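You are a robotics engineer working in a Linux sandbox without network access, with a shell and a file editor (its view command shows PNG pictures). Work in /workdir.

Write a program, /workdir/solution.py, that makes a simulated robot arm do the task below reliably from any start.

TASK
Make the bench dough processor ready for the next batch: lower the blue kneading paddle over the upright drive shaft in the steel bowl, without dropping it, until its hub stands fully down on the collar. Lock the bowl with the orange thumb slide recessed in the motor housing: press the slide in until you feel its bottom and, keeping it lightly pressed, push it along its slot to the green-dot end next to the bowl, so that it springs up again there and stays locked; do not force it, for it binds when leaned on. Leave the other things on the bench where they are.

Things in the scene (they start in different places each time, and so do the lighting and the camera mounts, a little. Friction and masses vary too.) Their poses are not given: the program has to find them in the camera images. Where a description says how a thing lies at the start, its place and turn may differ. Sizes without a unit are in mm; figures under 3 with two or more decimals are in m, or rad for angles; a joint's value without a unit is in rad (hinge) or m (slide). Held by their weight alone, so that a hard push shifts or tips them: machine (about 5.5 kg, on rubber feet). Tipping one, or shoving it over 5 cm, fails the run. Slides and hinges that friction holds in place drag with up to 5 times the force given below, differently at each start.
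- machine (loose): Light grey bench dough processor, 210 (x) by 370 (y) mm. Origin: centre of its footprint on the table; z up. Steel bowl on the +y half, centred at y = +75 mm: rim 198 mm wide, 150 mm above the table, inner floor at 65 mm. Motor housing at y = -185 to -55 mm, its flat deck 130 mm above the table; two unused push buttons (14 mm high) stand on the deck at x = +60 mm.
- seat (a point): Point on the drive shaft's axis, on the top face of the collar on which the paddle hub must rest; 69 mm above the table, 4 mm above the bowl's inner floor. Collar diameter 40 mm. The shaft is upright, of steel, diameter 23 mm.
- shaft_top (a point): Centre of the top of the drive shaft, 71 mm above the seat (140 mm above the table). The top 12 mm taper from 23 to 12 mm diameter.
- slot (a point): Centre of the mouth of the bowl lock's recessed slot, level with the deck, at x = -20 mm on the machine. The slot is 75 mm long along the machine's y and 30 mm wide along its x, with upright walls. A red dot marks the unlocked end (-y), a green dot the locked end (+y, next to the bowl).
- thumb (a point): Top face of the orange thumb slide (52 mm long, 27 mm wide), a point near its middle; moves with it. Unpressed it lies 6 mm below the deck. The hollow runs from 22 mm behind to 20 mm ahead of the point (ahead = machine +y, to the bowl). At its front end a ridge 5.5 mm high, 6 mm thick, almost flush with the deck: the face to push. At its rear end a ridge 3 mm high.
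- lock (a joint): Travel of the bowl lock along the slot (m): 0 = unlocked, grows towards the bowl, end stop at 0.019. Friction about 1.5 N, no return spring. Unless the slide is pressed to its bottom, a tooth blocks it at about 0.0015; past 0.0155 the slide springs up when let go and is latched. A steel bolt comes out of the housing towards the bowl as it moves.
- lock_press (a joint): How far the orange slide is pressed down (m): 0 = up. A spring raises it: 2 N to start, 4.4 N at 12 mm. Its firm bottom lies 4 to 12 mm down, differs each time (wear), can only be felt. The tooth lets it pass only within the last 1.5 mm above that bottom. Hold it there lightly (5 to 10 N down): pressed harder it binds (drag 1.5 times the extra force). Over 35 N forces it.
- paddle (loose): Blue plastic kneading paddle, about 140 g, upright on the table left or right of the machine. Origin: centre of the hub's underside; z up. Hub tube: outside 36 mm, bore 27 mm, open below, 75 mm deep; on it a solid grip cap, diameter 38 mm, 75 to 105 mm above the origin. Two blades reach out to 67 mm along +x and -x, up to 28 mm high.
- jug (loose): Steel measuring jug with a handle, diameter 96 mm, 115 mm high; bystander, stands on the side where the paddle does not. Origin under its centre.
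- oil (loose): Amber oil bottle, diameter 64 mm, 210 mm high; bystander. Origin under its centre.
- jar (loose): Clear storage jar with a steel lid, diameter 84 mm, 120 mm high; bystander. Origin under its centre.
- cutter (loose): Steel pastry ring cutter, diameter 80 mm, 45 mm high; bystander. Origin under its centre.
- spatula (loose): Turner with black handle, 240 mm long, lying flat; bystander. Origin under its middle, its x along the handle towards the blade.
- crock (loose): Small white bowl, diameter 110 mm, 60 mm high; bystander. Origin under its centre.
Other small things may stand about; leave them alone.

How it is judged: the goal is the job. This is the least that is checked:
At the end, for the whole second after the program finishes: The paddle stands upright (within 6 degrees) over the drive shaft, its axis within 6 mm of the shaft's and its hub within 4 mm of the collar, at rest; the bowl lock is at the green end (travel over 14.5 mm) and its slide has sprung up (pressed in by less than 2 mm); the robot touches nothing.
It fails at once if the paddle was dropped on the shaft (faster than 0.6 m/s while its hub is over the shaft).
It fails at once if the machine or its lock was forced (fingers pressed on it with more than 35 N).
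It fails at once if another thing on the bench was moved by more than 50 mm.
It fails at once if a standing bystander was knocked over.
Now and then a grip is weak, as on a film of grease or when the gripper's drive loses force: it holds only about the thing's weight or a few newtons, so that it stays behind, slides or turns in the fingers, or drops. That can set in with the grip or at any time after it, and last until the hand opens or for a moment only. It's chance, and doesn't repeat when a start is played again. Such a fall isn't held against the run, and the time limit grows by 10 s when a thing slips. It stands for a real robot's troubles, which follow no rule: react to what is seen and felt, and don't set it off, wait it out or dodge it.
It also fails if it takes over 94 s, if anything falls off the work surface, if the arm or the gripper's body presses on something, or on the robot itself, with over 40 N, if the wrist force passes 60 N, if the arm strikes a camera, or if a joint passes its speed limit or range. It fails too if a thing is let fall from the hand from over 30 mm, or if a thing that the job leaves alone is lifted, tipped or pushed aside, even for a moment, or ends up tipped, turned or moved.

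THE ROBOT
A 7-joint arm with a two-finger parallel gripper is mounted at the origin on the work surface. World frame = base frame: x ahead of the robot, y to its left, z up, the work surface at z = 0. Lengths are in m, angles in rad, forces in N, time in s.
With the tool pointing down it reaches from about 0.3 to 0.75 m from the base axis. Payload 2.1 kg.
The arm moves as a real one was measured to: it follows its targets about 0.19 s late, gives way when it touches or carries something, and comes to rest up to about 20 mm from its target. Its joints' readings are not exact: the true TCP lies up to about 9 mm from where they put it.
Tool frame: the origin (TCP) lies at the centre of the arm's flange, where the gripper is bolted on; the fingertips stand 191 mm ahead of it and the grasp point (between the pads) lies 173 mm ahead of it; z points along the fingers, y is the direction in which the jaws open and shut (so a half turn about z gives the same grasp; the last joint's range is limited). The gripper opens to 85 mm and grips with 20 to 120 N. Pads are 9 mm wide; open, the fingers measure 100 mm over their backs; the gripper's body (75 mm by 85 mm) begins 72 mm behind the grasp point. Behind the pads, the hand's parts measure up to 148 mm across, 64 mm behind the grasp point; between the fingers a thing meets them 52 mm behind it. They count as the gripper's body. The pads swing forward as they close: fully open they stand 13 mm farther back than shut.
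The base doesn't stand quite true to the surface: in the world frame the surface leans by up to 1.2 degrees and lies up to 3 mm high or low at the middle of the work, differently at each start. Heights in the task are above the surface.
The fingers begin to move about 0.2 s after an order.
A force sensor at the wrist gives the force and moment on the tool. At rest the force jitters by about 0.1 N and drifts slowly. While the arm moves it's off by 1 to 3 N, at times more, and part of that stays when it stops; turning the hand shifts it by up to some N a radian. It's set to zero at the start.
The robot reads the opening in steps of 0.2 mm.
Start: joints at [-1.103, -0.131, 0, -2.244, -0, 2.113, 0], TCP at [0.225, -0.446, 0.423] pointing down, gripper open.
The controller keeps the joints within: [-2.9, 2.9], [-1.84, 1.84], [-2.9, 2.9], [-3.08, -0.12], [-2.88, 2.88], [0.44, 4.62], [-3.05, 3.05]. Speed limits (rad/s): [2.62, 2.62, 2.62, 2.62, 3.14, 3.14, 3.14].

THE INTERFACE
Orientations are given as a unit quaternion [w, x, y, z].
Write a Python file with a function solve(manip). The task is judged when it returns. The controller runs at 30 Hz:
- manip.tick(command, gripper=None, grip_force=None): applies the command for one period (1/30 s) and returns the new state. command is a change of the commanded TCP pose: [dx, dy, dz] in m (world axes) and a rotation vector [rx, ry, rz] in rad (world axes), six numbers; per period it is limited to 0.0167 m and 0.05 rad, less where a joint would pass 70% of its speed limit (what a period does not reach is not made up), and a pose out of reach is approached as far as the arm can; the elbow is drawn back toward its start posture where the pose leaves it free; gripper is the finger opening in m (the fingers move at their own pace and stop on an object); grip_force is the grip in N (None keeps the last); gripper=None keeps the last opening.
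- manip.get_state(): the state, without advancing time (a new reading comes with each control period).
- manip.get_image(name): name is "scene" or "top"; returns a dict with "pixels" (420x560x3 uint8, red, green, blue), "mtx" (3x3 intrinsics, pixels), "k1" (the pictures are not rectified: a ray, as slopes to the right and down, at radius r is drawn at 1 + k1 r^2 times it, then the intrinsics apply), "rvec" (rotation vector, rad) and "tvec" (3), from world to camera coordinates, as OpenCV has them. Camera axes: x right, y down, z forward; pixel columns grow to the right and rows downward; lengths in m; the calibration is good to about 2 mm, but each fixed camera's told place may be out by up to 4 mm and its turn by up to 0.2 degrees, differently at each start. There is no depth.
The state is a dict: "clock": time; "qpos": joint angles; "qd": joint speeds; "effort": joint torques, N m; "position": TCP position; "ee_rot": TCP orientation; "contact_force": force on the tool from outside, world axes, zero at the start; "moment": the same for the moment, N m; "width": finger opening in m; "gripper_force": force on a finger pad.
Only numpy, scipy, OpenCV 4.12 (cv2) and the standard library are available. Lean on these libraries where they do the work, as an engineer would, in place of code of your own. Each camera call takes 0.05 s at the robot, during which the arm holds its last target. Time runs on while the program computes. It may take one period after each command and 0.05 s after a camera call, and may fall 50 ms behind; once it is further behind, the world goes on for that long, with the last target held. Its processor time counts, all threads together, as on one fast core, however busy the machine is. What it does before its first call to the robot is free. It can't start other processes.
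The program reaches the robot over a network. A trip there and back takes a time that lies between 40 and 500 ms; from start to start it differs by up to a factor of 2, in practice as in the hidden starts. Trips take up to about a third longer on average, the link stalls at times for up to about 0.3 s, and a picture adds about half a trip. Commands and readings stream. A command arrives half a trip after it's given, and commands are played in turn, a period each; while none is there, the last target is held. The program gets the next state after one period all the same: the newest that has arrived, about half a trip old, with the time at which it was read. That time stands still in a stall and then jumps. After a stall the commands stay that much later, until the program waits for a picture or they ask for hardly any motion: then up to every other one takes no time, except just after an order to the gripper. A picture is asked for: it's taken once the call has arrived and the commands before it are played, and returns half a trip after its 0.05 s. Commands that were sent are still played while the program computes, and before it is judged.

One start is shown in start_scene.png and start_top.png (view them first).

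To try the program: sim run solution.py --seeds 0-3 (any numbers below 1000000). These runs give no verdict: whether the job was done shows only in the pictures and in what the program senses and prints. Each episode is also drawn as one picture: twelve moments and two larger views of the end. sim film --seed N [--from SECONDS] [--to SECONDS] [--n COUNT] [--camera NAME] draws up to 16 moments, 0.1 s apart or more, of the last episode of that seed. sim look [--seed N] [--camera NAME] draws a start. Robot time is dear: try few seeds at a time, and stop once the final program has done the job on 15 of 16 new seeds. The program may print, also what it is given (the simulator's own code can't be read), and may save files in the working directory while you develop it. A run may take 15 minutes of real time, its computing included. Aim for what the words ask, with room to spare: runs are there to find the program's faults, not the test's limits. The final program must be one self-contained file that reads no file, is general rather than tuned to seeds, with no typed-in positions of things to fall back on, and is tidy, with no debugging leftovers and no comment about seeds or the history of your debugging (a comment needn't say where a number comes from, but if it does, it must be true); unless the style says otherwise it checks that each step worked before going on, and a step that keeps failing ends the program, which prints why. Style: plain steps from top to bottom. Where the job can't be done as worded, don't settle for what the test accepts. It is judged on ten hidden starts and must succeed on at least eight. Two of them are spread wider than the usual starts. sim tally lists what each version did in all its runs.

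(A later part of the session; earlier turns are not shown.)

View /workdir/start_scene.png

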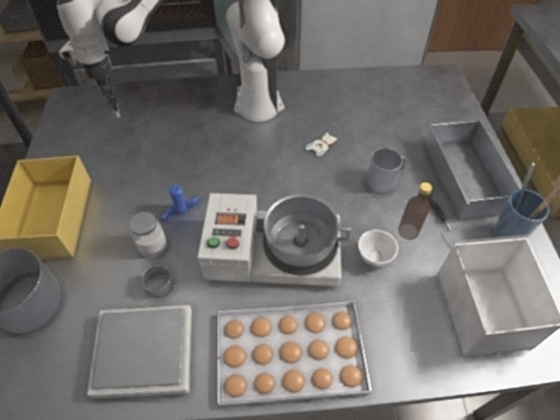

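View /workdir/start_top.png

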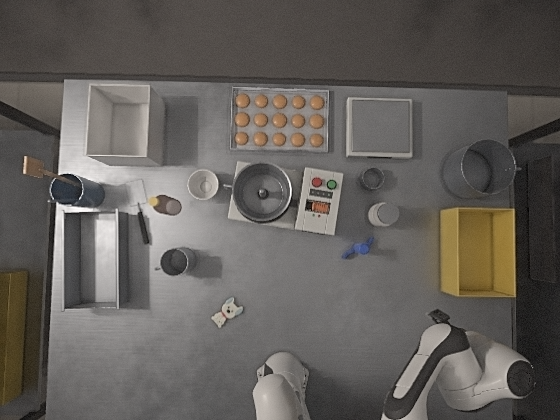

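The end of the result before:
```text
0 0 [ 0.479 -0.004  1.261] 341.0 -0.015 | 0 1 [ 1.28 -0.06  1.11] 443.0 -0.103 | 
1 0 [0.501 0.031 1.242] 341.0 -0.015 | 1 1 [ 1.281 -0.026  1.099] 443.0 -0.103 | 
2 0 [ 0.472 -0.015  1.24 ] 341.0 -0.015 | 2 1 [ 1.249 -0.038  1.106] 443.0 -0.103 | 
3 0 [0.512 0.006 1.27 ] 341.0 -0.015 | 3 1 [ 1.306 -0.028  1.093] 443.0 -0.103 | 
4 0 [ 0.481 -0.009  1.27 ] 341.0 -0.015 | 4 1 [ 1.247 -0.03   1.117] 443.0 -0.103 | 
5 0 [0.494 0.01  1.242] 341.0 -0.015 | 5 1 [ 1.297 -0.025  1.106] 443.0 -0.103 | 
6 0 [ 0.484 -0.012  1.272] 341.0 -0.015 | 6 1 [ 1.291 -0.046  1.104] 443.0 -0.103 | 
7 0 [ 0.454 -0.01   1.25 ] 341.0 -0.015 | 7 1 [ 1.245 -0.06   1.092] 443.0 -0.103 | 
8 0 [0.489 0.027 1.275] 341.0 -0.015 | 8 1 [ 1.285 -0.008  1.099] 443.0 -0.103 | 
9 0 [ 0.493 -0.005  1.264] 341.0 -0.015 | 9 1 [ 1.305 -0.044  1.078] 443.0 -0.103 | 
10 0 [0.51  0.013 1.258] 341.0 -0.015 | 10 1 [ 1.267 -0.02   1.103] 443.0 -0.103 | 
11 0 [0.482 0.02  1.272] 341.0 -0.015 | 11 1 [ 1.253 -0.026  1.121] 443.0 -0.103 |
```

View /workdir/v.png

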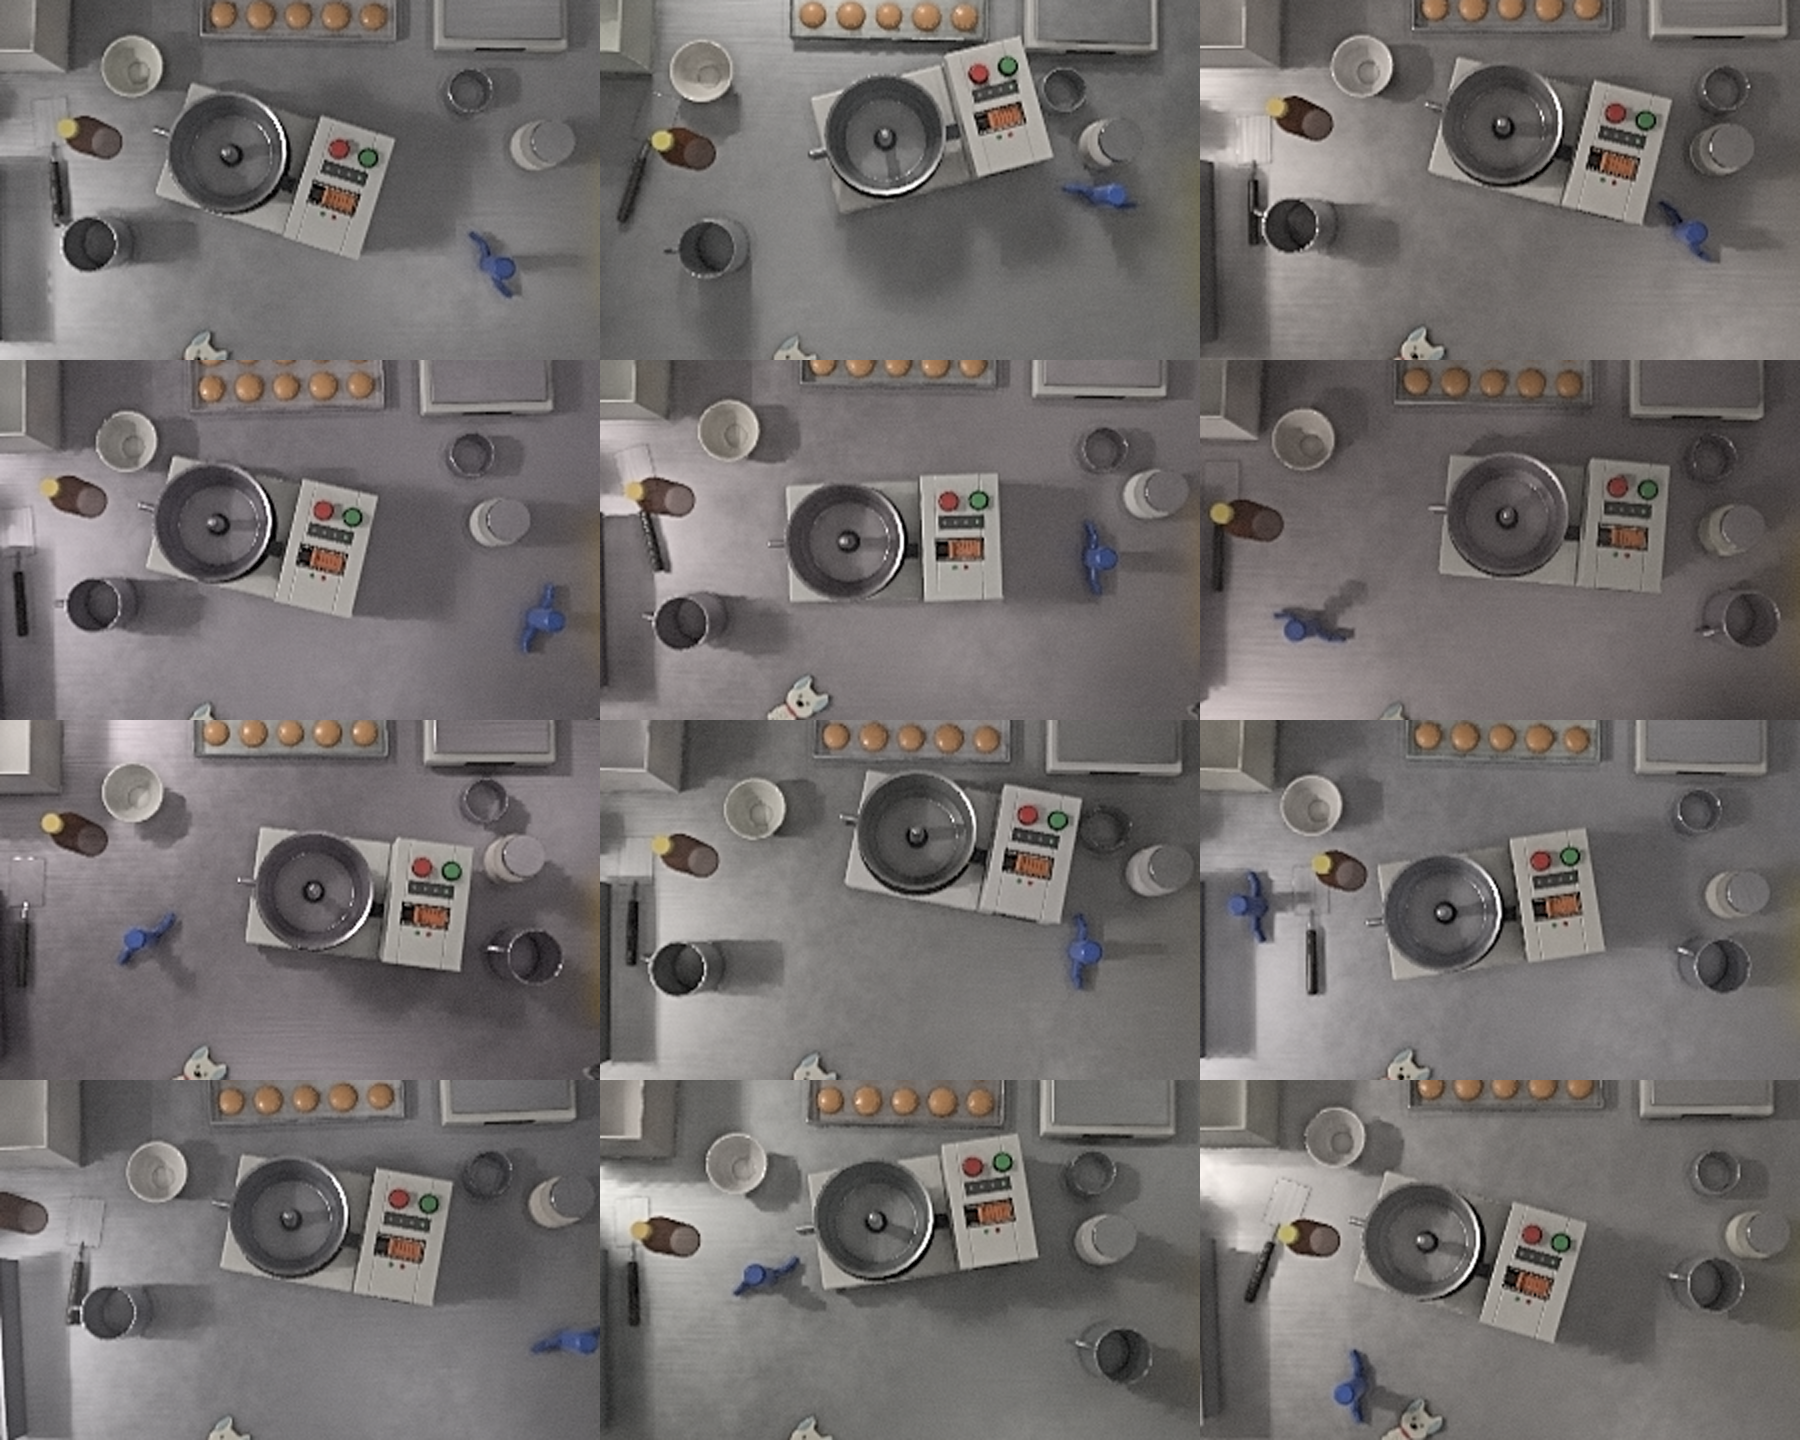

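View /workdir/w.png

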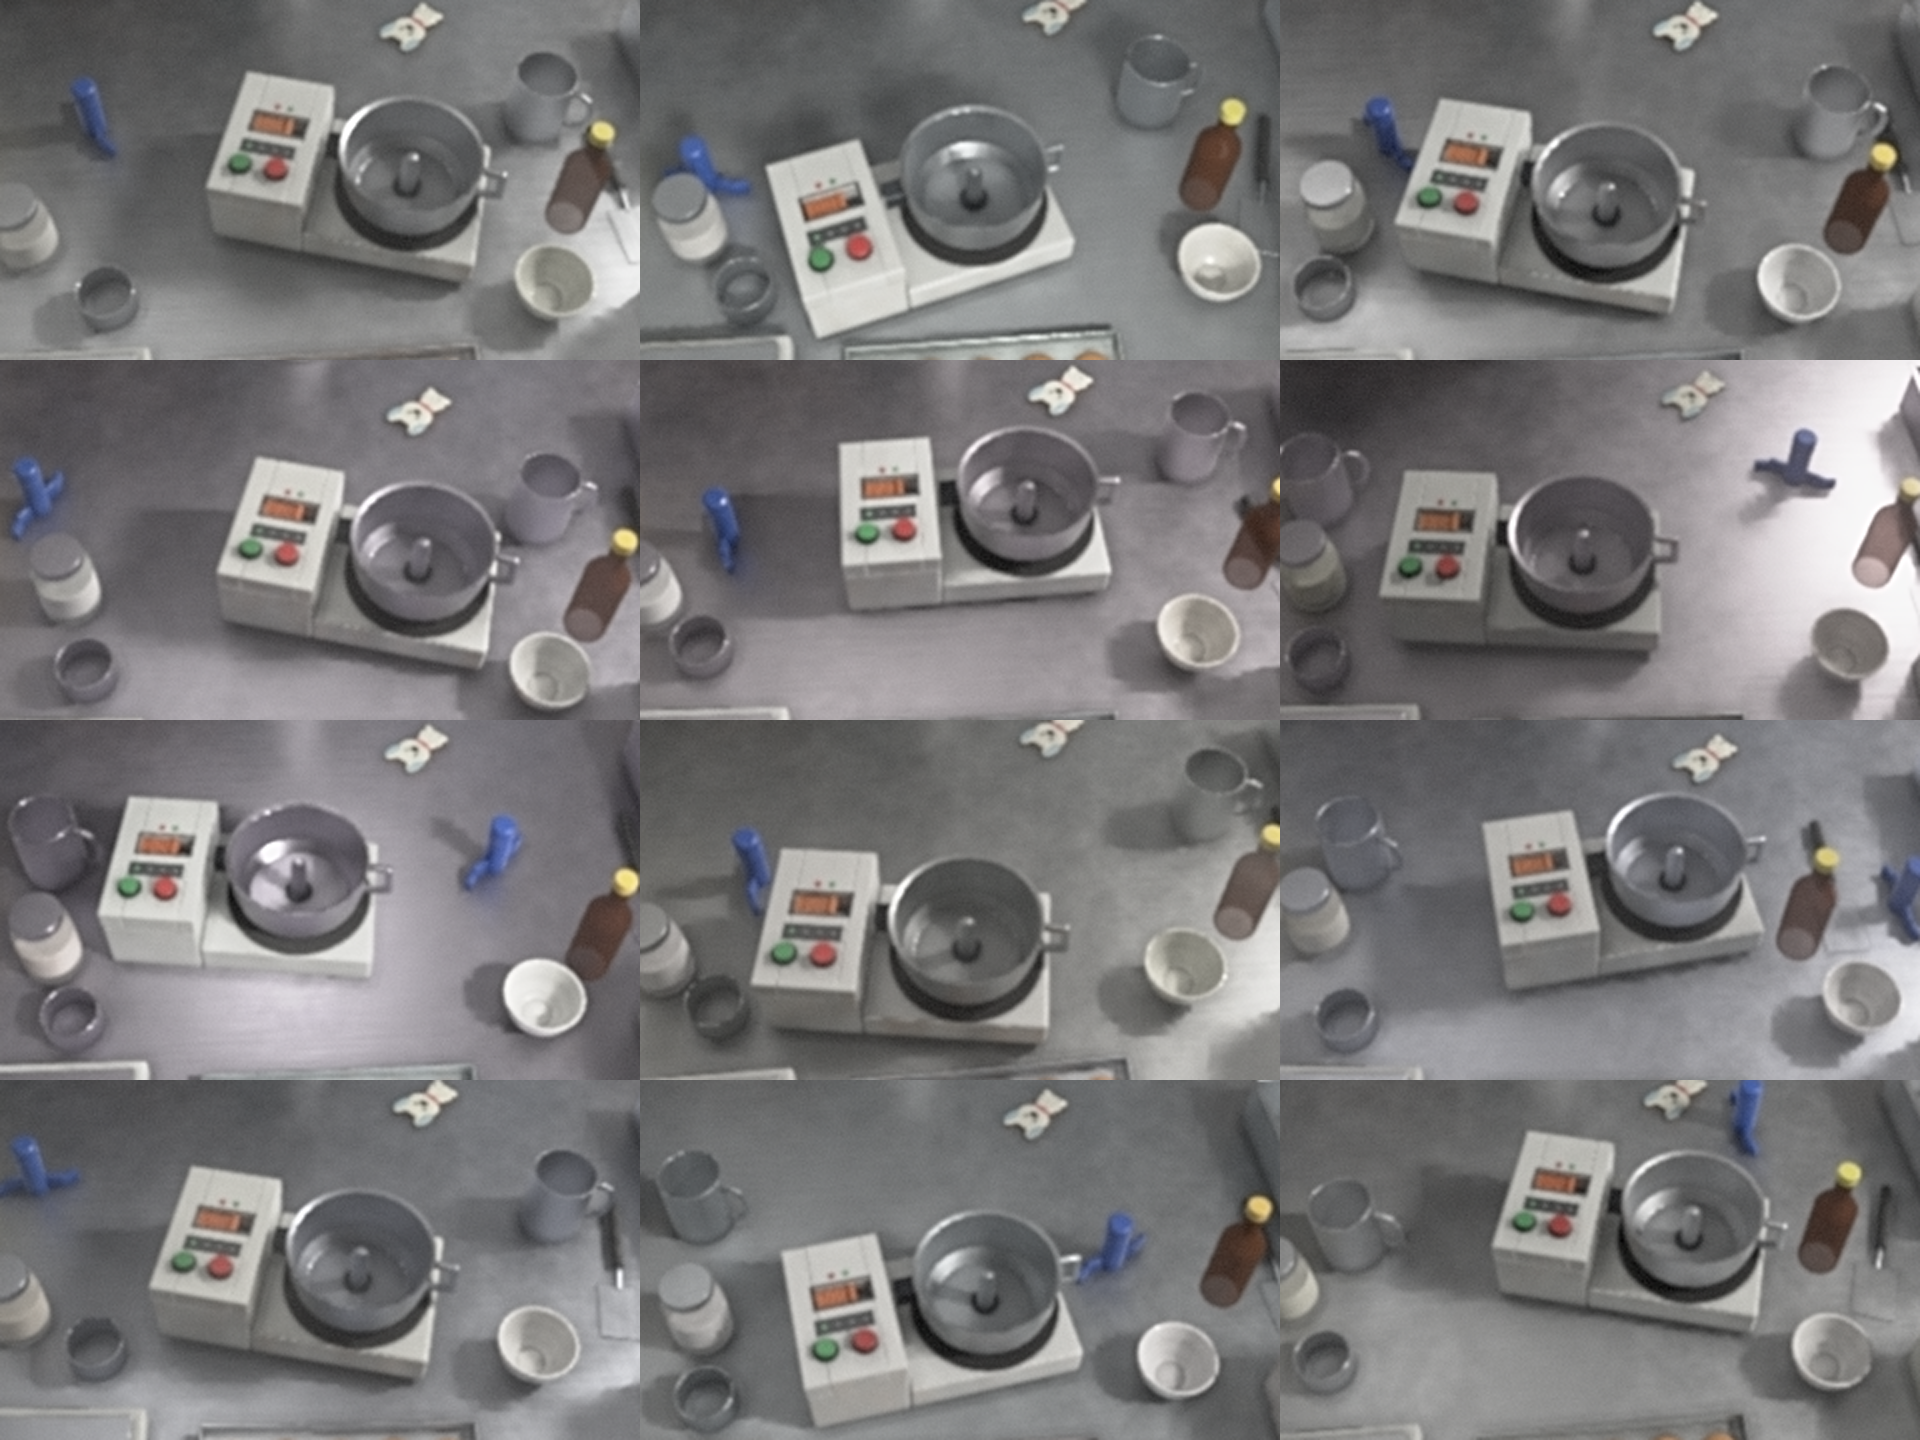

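```bash
cd /workdir; cat > vis0.py <<'E'
import pickle,cv2,numpy as np
def proj(im,P):
    return cv2.projectPoints(np.asarray(P,float).reshape(-1,3),im['rvec'],im['tvec'],im['mtx'],np.array([im['k1'],0,0,0]))[0].reshape(-1,2)
def back(im,uv,z):
    R=cv2.Rodrigues(im['rvec'])[0];c=-R.T@im['tvec']
    n=cv2.undistortPoints(np.array(uv,float).reshape(-1,1,2),im['mtx'],np.array([im['k1'],0,0,0])).reshape(2)
    d=R.T@np.r_[n,1];return c+d*(z-c[2])/d[2]
def rect(im,o,yaw,z,hx,hy,res):
    xs=np.arange(hx,-hx,-res);ys=np.arange(hy,-hy,-res)
    Y,X=np.meshgrid(ys,xs);c,s=np.cos(yaw),np.sin(yaw)
    P=np.stack([o[0]+c*X-s*Y,o[1]+s*X+c*Y,X*0+z],-1)
    uv=proj(im,P).reshape(*X.shape,2).astype(np.float32)
    return cv2.remap(im['pixels'],uv[...,0],uv[...,1],cv2.INTER_CUBIC)
def blobs(m):
    n,l,st,c=cv2.connectedComponentsWithStats(m.astype(np.uint8));return [(st[i,4],c[i]) for i in range(1,n)]
if __name__=='__main__':
  acc=[[],[]];pads=[]
  for i in range(12):
    d=pickle.load(open('data/g%d.pkl'%i,'rb'))
    for k in (0,1):
        im=d['im'][k][1];h=cv2.cvtColor(cv2.GaussianBlur(im['pixels'],(0,0),.7),cv2.COLOR_RGB2HSV).astype(int)
        H,S,V=h[...,0],h[...,1],h[...,2]
        g=max(blobs((H>50)&(H<85)&(S>70)&(V>50)),key=lambda b:b[0]);G=back(im,g[1],.144)
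        r=min([b for b in blobs(((H>172)|(H<4))&(S>100)&(V>60)) if b[0]>20],key=lambda b:np.linalg.norm(b[1]-g[1]));Rd=back(im,r[1],.144)
        o=min([b for b in blobs(((H>5)&(H<20))&(S>100)&(V>60)) if b[0]>40],key=lambda b:np.linalg.norm(b[1]-r[1]));O=back(im,o[1],.124)
        v=Rd-G;yaw=np.arctan2(v[1],v[0])-np.pi/2;c,s=np.cos(yaw),np.sin(yaw);Rm=np.array([[c,-s],[s,c]])
        mid=(G+Rd)[:2]/2;org=mid-Rm@[.06,-.12]
        print(i,k,g[0],r[0],o[0],np.linalg.norm(v).round(4),np.degrees(yaw).round(1),org.round(4),(Rm.T@(O[:2]-org)).round(4),h[int(g[1][1]),int(g[1][0])],h[int(r[1][1]),int(r[1][0])],h[int(o[1][1]),int(o[1][0])])
        acc[k].append(rect(im,org,yaw,.13,.15,.25,.0005))
        if k==0:
            b=max([b for b in blobs((H>105)&(H<125)&(S>100)&(V>40))],key=lambda b:b[0]);pads.append(rect(im,back(im,b[1],.03),0,.015,.1,.1,.0005))
  cv2.imwrite('v.png',np.vstack([np.mean(a,0) for a in acc]).astype(np.uint8)[...,::-1])
  cv2.imwrite('w.png',np.vstack([np.hstack(pads[i:i+4]) for i in range(0,12,4)])[...,::-1])
E
python3 vis0.py
```

View /workdir/v.png

View /workdir/w.png

```text
0 0 20 59 122 0.049 -16.2 [0.5586 0.0638] [-0.0213 -0.1199] [ 62  85 108] [  0 148 140] [ 10 153 130]
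0 1 8 57 82 0.0504 -18.6 [0.5652 0.0649] [-0.0278 -0.1238] [ 62  76 128] [  1 127 163] [  9 115 162]
1 0 14 67 138 0.0498 19.0 [ 0.6292 -0.044 ] [-0.0156 -0.1168] [ 62  83 132] [  1 149 168] [  9 138 157]
1 1 56 91 126 0.0499 16.4 [ 0.6498 -0.0439] [-0.0255 -0.1186] [ 64  95 148] [  1 146 190] [  9 131 175]
2 0 23 69 143 0.0491 -13.4 [ 0.5991 -0.0362] [-0.0189 -0.1215] [ 61  86 104] [  1 153 130] [ 10 142 147]
2 1 27 63 121 0.0489 -13.8 [ 0.6028 -0.0342] [-0.0277 -0.1196] [ 64  84 130] [  0 125 157] [ 10 128 163]
3 0 13 60 119 0.0485 -15.0 [0.5711 0.079 ] [-0.0203 -0.1225] [ 62  83 117] [  1 147 151] [  8 147 147]
3 1 6 60 93 0.0498 -16.2 [0.572  0.0788] [-0.0293 -0.1237] [ 62  71 144] [  1 129 184] [  8 122 178]
4 0 24 55 109 0.0501 4.2 [0.5147 0.0253] [-0.0181 -0.1193] [ 63  90 127] [  1 143 152] [  9 139 141]
4 1 40 65 110 0.0491 5.7 [0.5202 0.0261] [-0.0263 -0.1143] [ 64  87 161] [  0 135 183] [  9 128 181]
5 0 10 59 123 0.0504 -4.6 [ 0.5913 -0.0786] [-0.0195 -0.1225] [60 78 91] [  1 139 112] [ 10 136 120]
5 1 31 66 108 0.0487 -2.4 [ 0.593  -0.0819] [-0.0306 -0.1175] [ 63  80 112] [  1 130 133] [ 10 125 129]
6 0 23 61 125 0.0491 -10.2 [ 0.5417 -0.0887] [-0.0173 -0.1231] [ 63  86 124] [  1 148 153] [  8 144 152]
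6 1 36 68 98 0.0498 -4.8 [ 0.5426 -0.0965] [-0.0274 -0.1147] [ 65  86 155] [  1 133 192] [  8 128 177]
7 0 27 67 128 0.051 -7.8 [ 0.6358 -0.0675] [-0.0189 -0.1171] [ 64  91 120] [  0 153 148] [ 10 148 138]
7 1 17 71 118 0.0496 -10.3 [ 0.6455 -0.0627] [-0.0266 -0.1214] [ 64  79 145] [  0 132 178] [ 10 121 164]
8 0 35 67 130 0.051 9.5 [0.5299 0.0422] [-0.0188 -0.1224] [ 62  89 115] [  1 152 141] [ 10 141 147]
8 1 20 54 87 0.0497 11.3 [0.5395 0.0405] [-0.0281 -0.117 ] [ 64  81 136] [  0 129 162] [  9 117 152]
9 0 11 63 113 0.0495 -11.5 [ 0.5965 -0.0152] [-0.0196 -0.1205] [ 63  80 108] [  1 143 137] [  9 145 135]
Traceback (most recent call last):
  File "/workdir/vis0.py", line 23, in <module>
    g=max(blobs((H>50)&(H<85)&(S>70)&(V>50)),key=lambda b:b[0]);G=back(im,g[1],.144)
ValueError: max() iterable argument is empty
```

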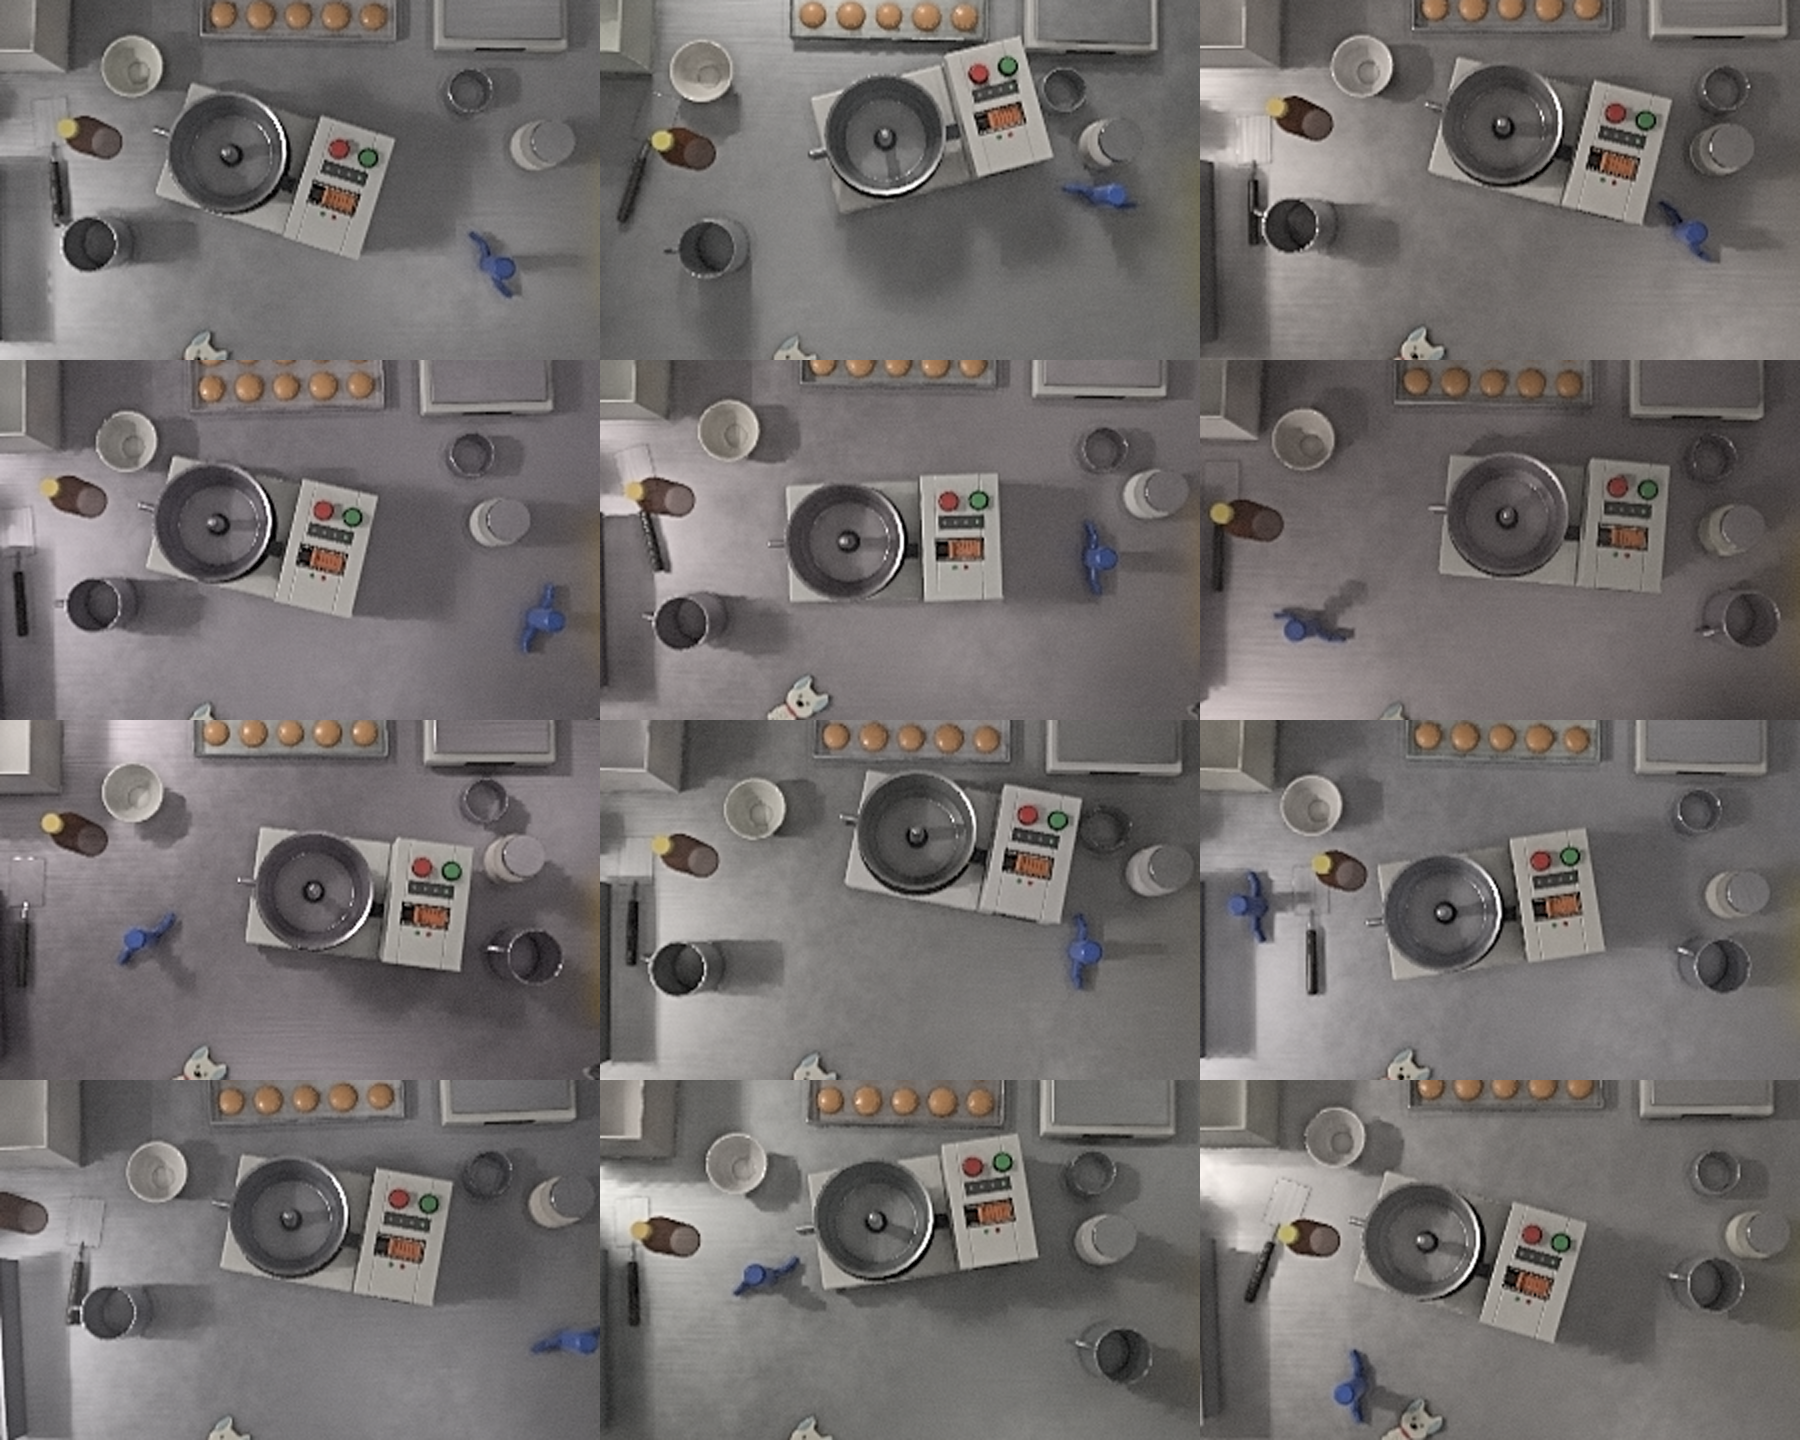

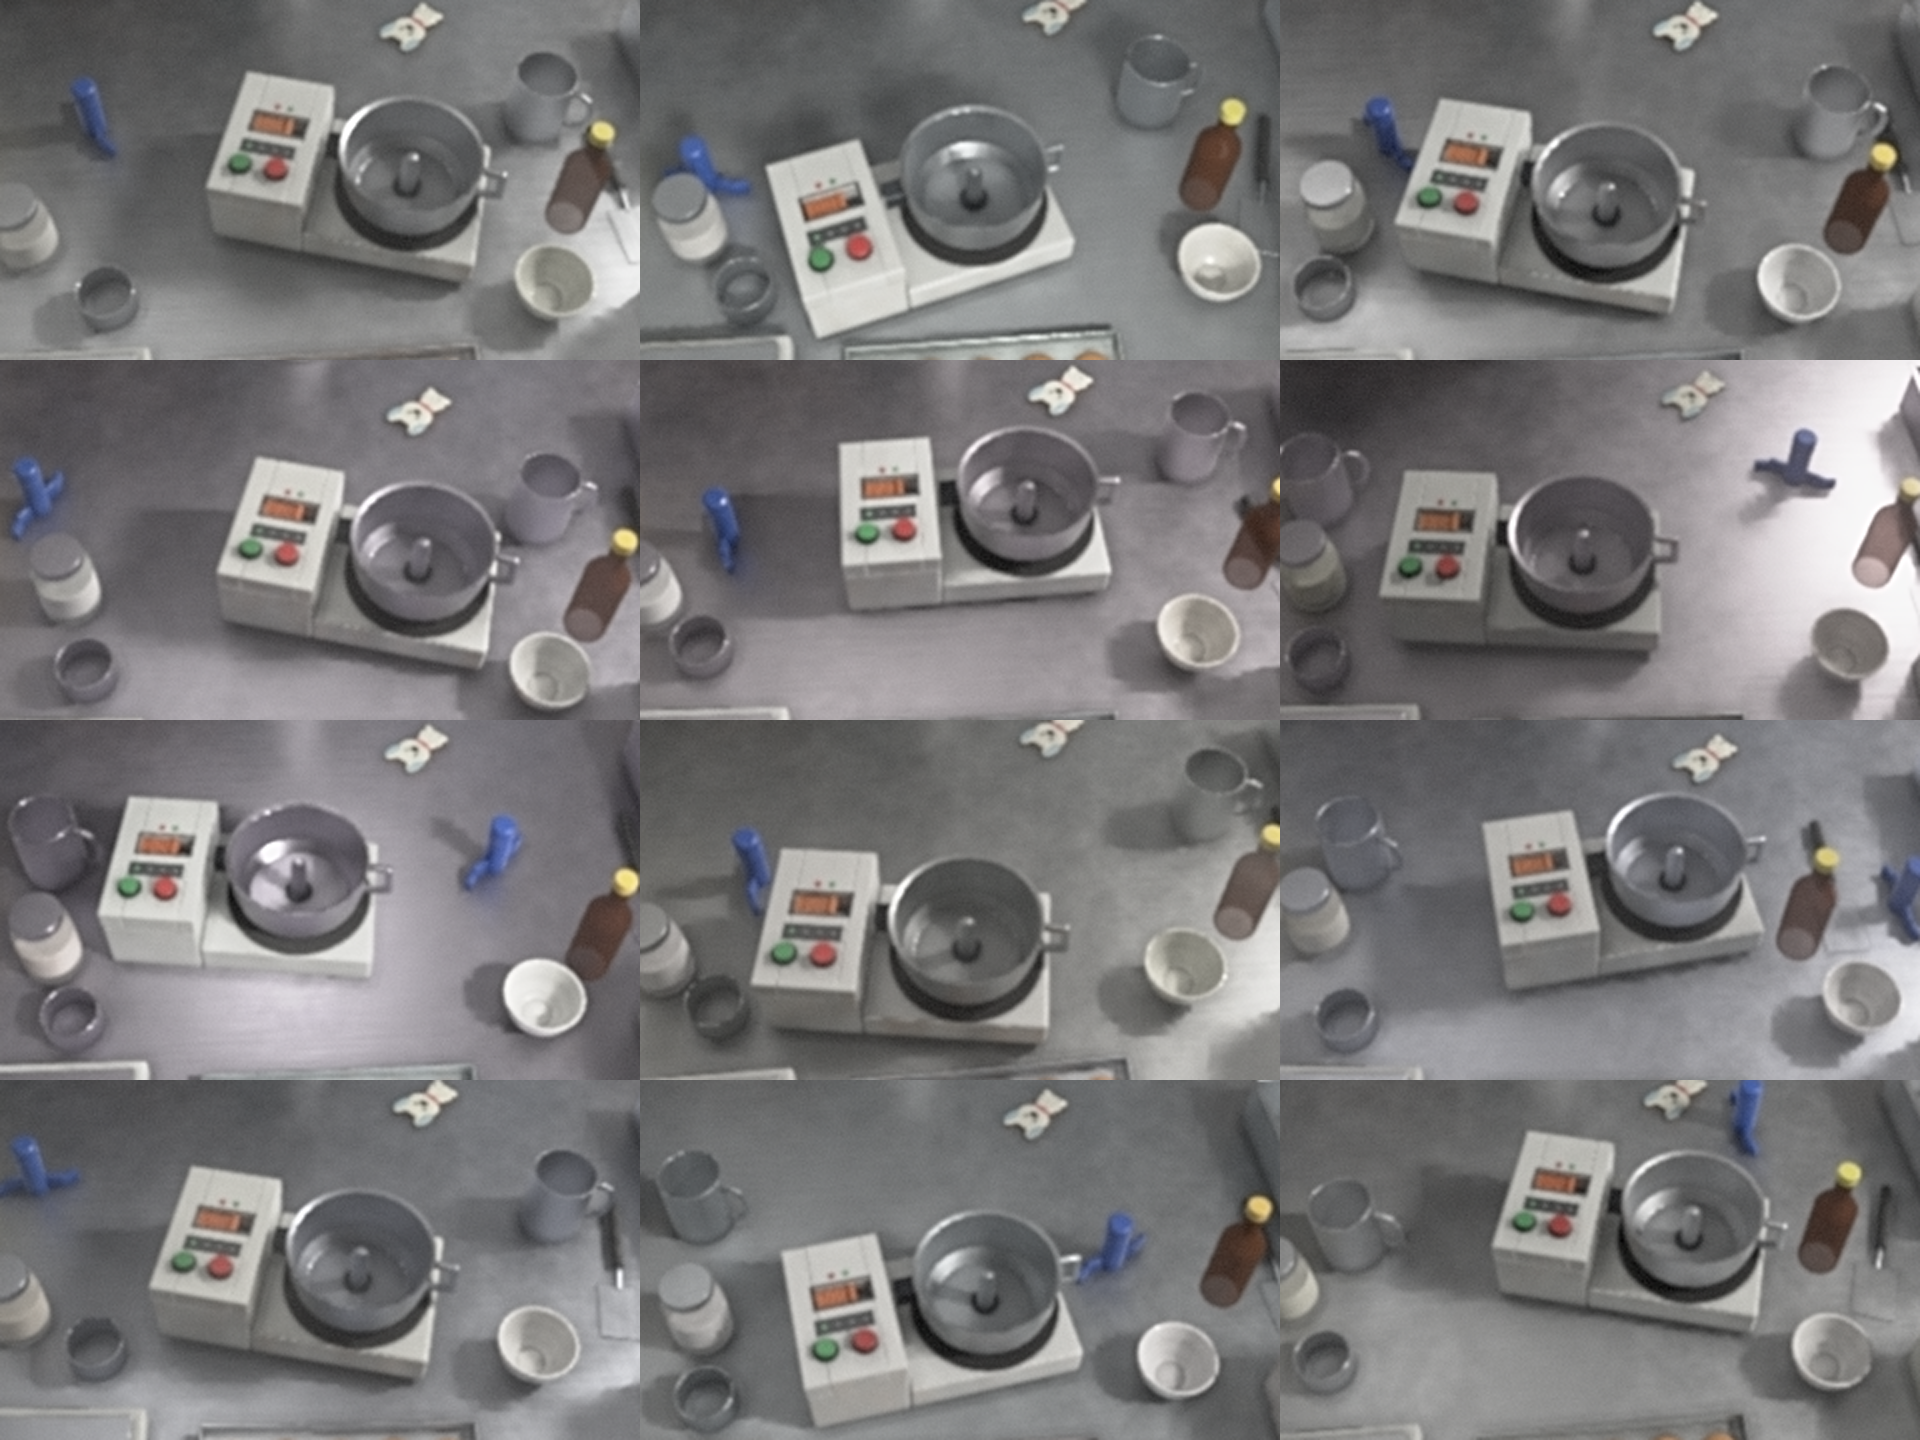

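```bash
cd /workdir; sed -i 's/(H>50)&(H<85)&(S>70)/(H>48)\&(H<85)\&(S>45)/' vis0.py; python3 vis0.py | cut -c1-80
```

View /workdir/v.png

View /workdir/w.png

```text
0 0 63 59 122 0.0489 -17.2 [0.5606 0.0645] [-0.0208 -0.1214] [ 62  85 108] [  0 
0 1 59 57 82 0.0498 -13.5 [0.5557 0.0624] [-0.03   -0.1163] [ 63  73 129] [  1 1
1 0 66 67 138 0.0498 17.6 [ 0.6309 -0.042 ] [-0.015  -0.1186] [ 62  83 132] [  1
1 1 100 91 126 0.0492 16.0 [ 0.6502 -0.043 ] [-0.0253 -0.1195] [ 64  95 148] [  
2 0 67 69 143 0.0494 -14.2 [ 0.6005 -0.0359] [-0.0186 -0.1224] [ 61  86 104] [  
2 1 74 63 121 0.0485 -13.1 [ 0.6016 -0.0345] [-0.028  -0.1187] [ 64  82 131] [  
3 0 64 60 119 0.049 -14.7 [0.5704 0.0786] [-0.0204 -0.1218] [ 62  83 117] [  1 1
3 1 57 60 93 0.0494 -12.6 [0.5652 0.0768] [-0.0309 -0.1182] [ 63  72 148] [  1 1
4 0 67 55 109 0.0489 2.6 [0.5171 0.0276] [-0.0174 -0.1221] [ 63  90 127] [  1 14
4 1 77 65 110 0.0489 4.9 [0.5215 0.0272] [-0.026  -0.1157] [ 64  88 163] [  0 13
5 0 58 59 123 0.0491 -3.7 [ 0.5898 -0.0788] [-0.0199 -0.1219] [59 78 91] [  1 13
5 1 71 66 108 0.0485 -3.0 [ 0.5941 -0.0812] [-0.0303 -0.1185] [ 63  80 112] [  1
6 0 71 61 125 0.0484 -7.9 [ 0.5374 -0.0902] [-0.0183 -0.1202] [ 63  86 124] [  1
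6 1 75 68 98 0.0487 -4.8 [ 0.5426 -0.096 ] [-0.0274 -0.1153] [ 65  86 155] [  1 
7 0 72 67 128 0.0493 -9.2 [ 0.6383 -0.0656] [-0.0184 -0.1198] [ 64  91 120] [  0
7 1 77 71 118 0.0492 -7.6 [ 0.6407 -0.0646] [-0.0277 -0.1176] [ 63  77 145] [  0
8 0 70 67 130 0.0484 9.4 [0.5299 0.0437] [-0.0187 -0.1238] [ 62  89 115] [  1 15
8 1 71 54 87 0.0501 12.3 [0.5382 0.039 ] [-0.0285 -0.1153] [ 64  78 137] [  0 12
9 0 63 63 113 0.0489 -11.8 [ 0.5973 -0.0147] [-0.0194 -0.1213] [ 62  76 107] [  
9 1 55 39 82 0.0494 -8.1 [ 0.6001 -0.0157] [-0.0287 -0.1155] [ 63  67 134] [  1 
10 0 71 60 137 0.049 9.2 [0.6356 0.0014] [-0.017  -0.1227] [ 63  91 120] [  1 14
10 1 86 63 121 0.0496 10.6 [ 0.6358 -0.0012] [-0.0269 -0.1168] [ 64  81 154] [  
11 0 64 61 132 0.0476 -16.9 [0.5276 0.0951] [-0.0178 -0.1208] [ 62  86 113] [  1
11 1 70 60 116 0.0489 -15.0 [0.5346 0.0888] [-0.0283 -0.1174] [ 65  84 131] [  0
```

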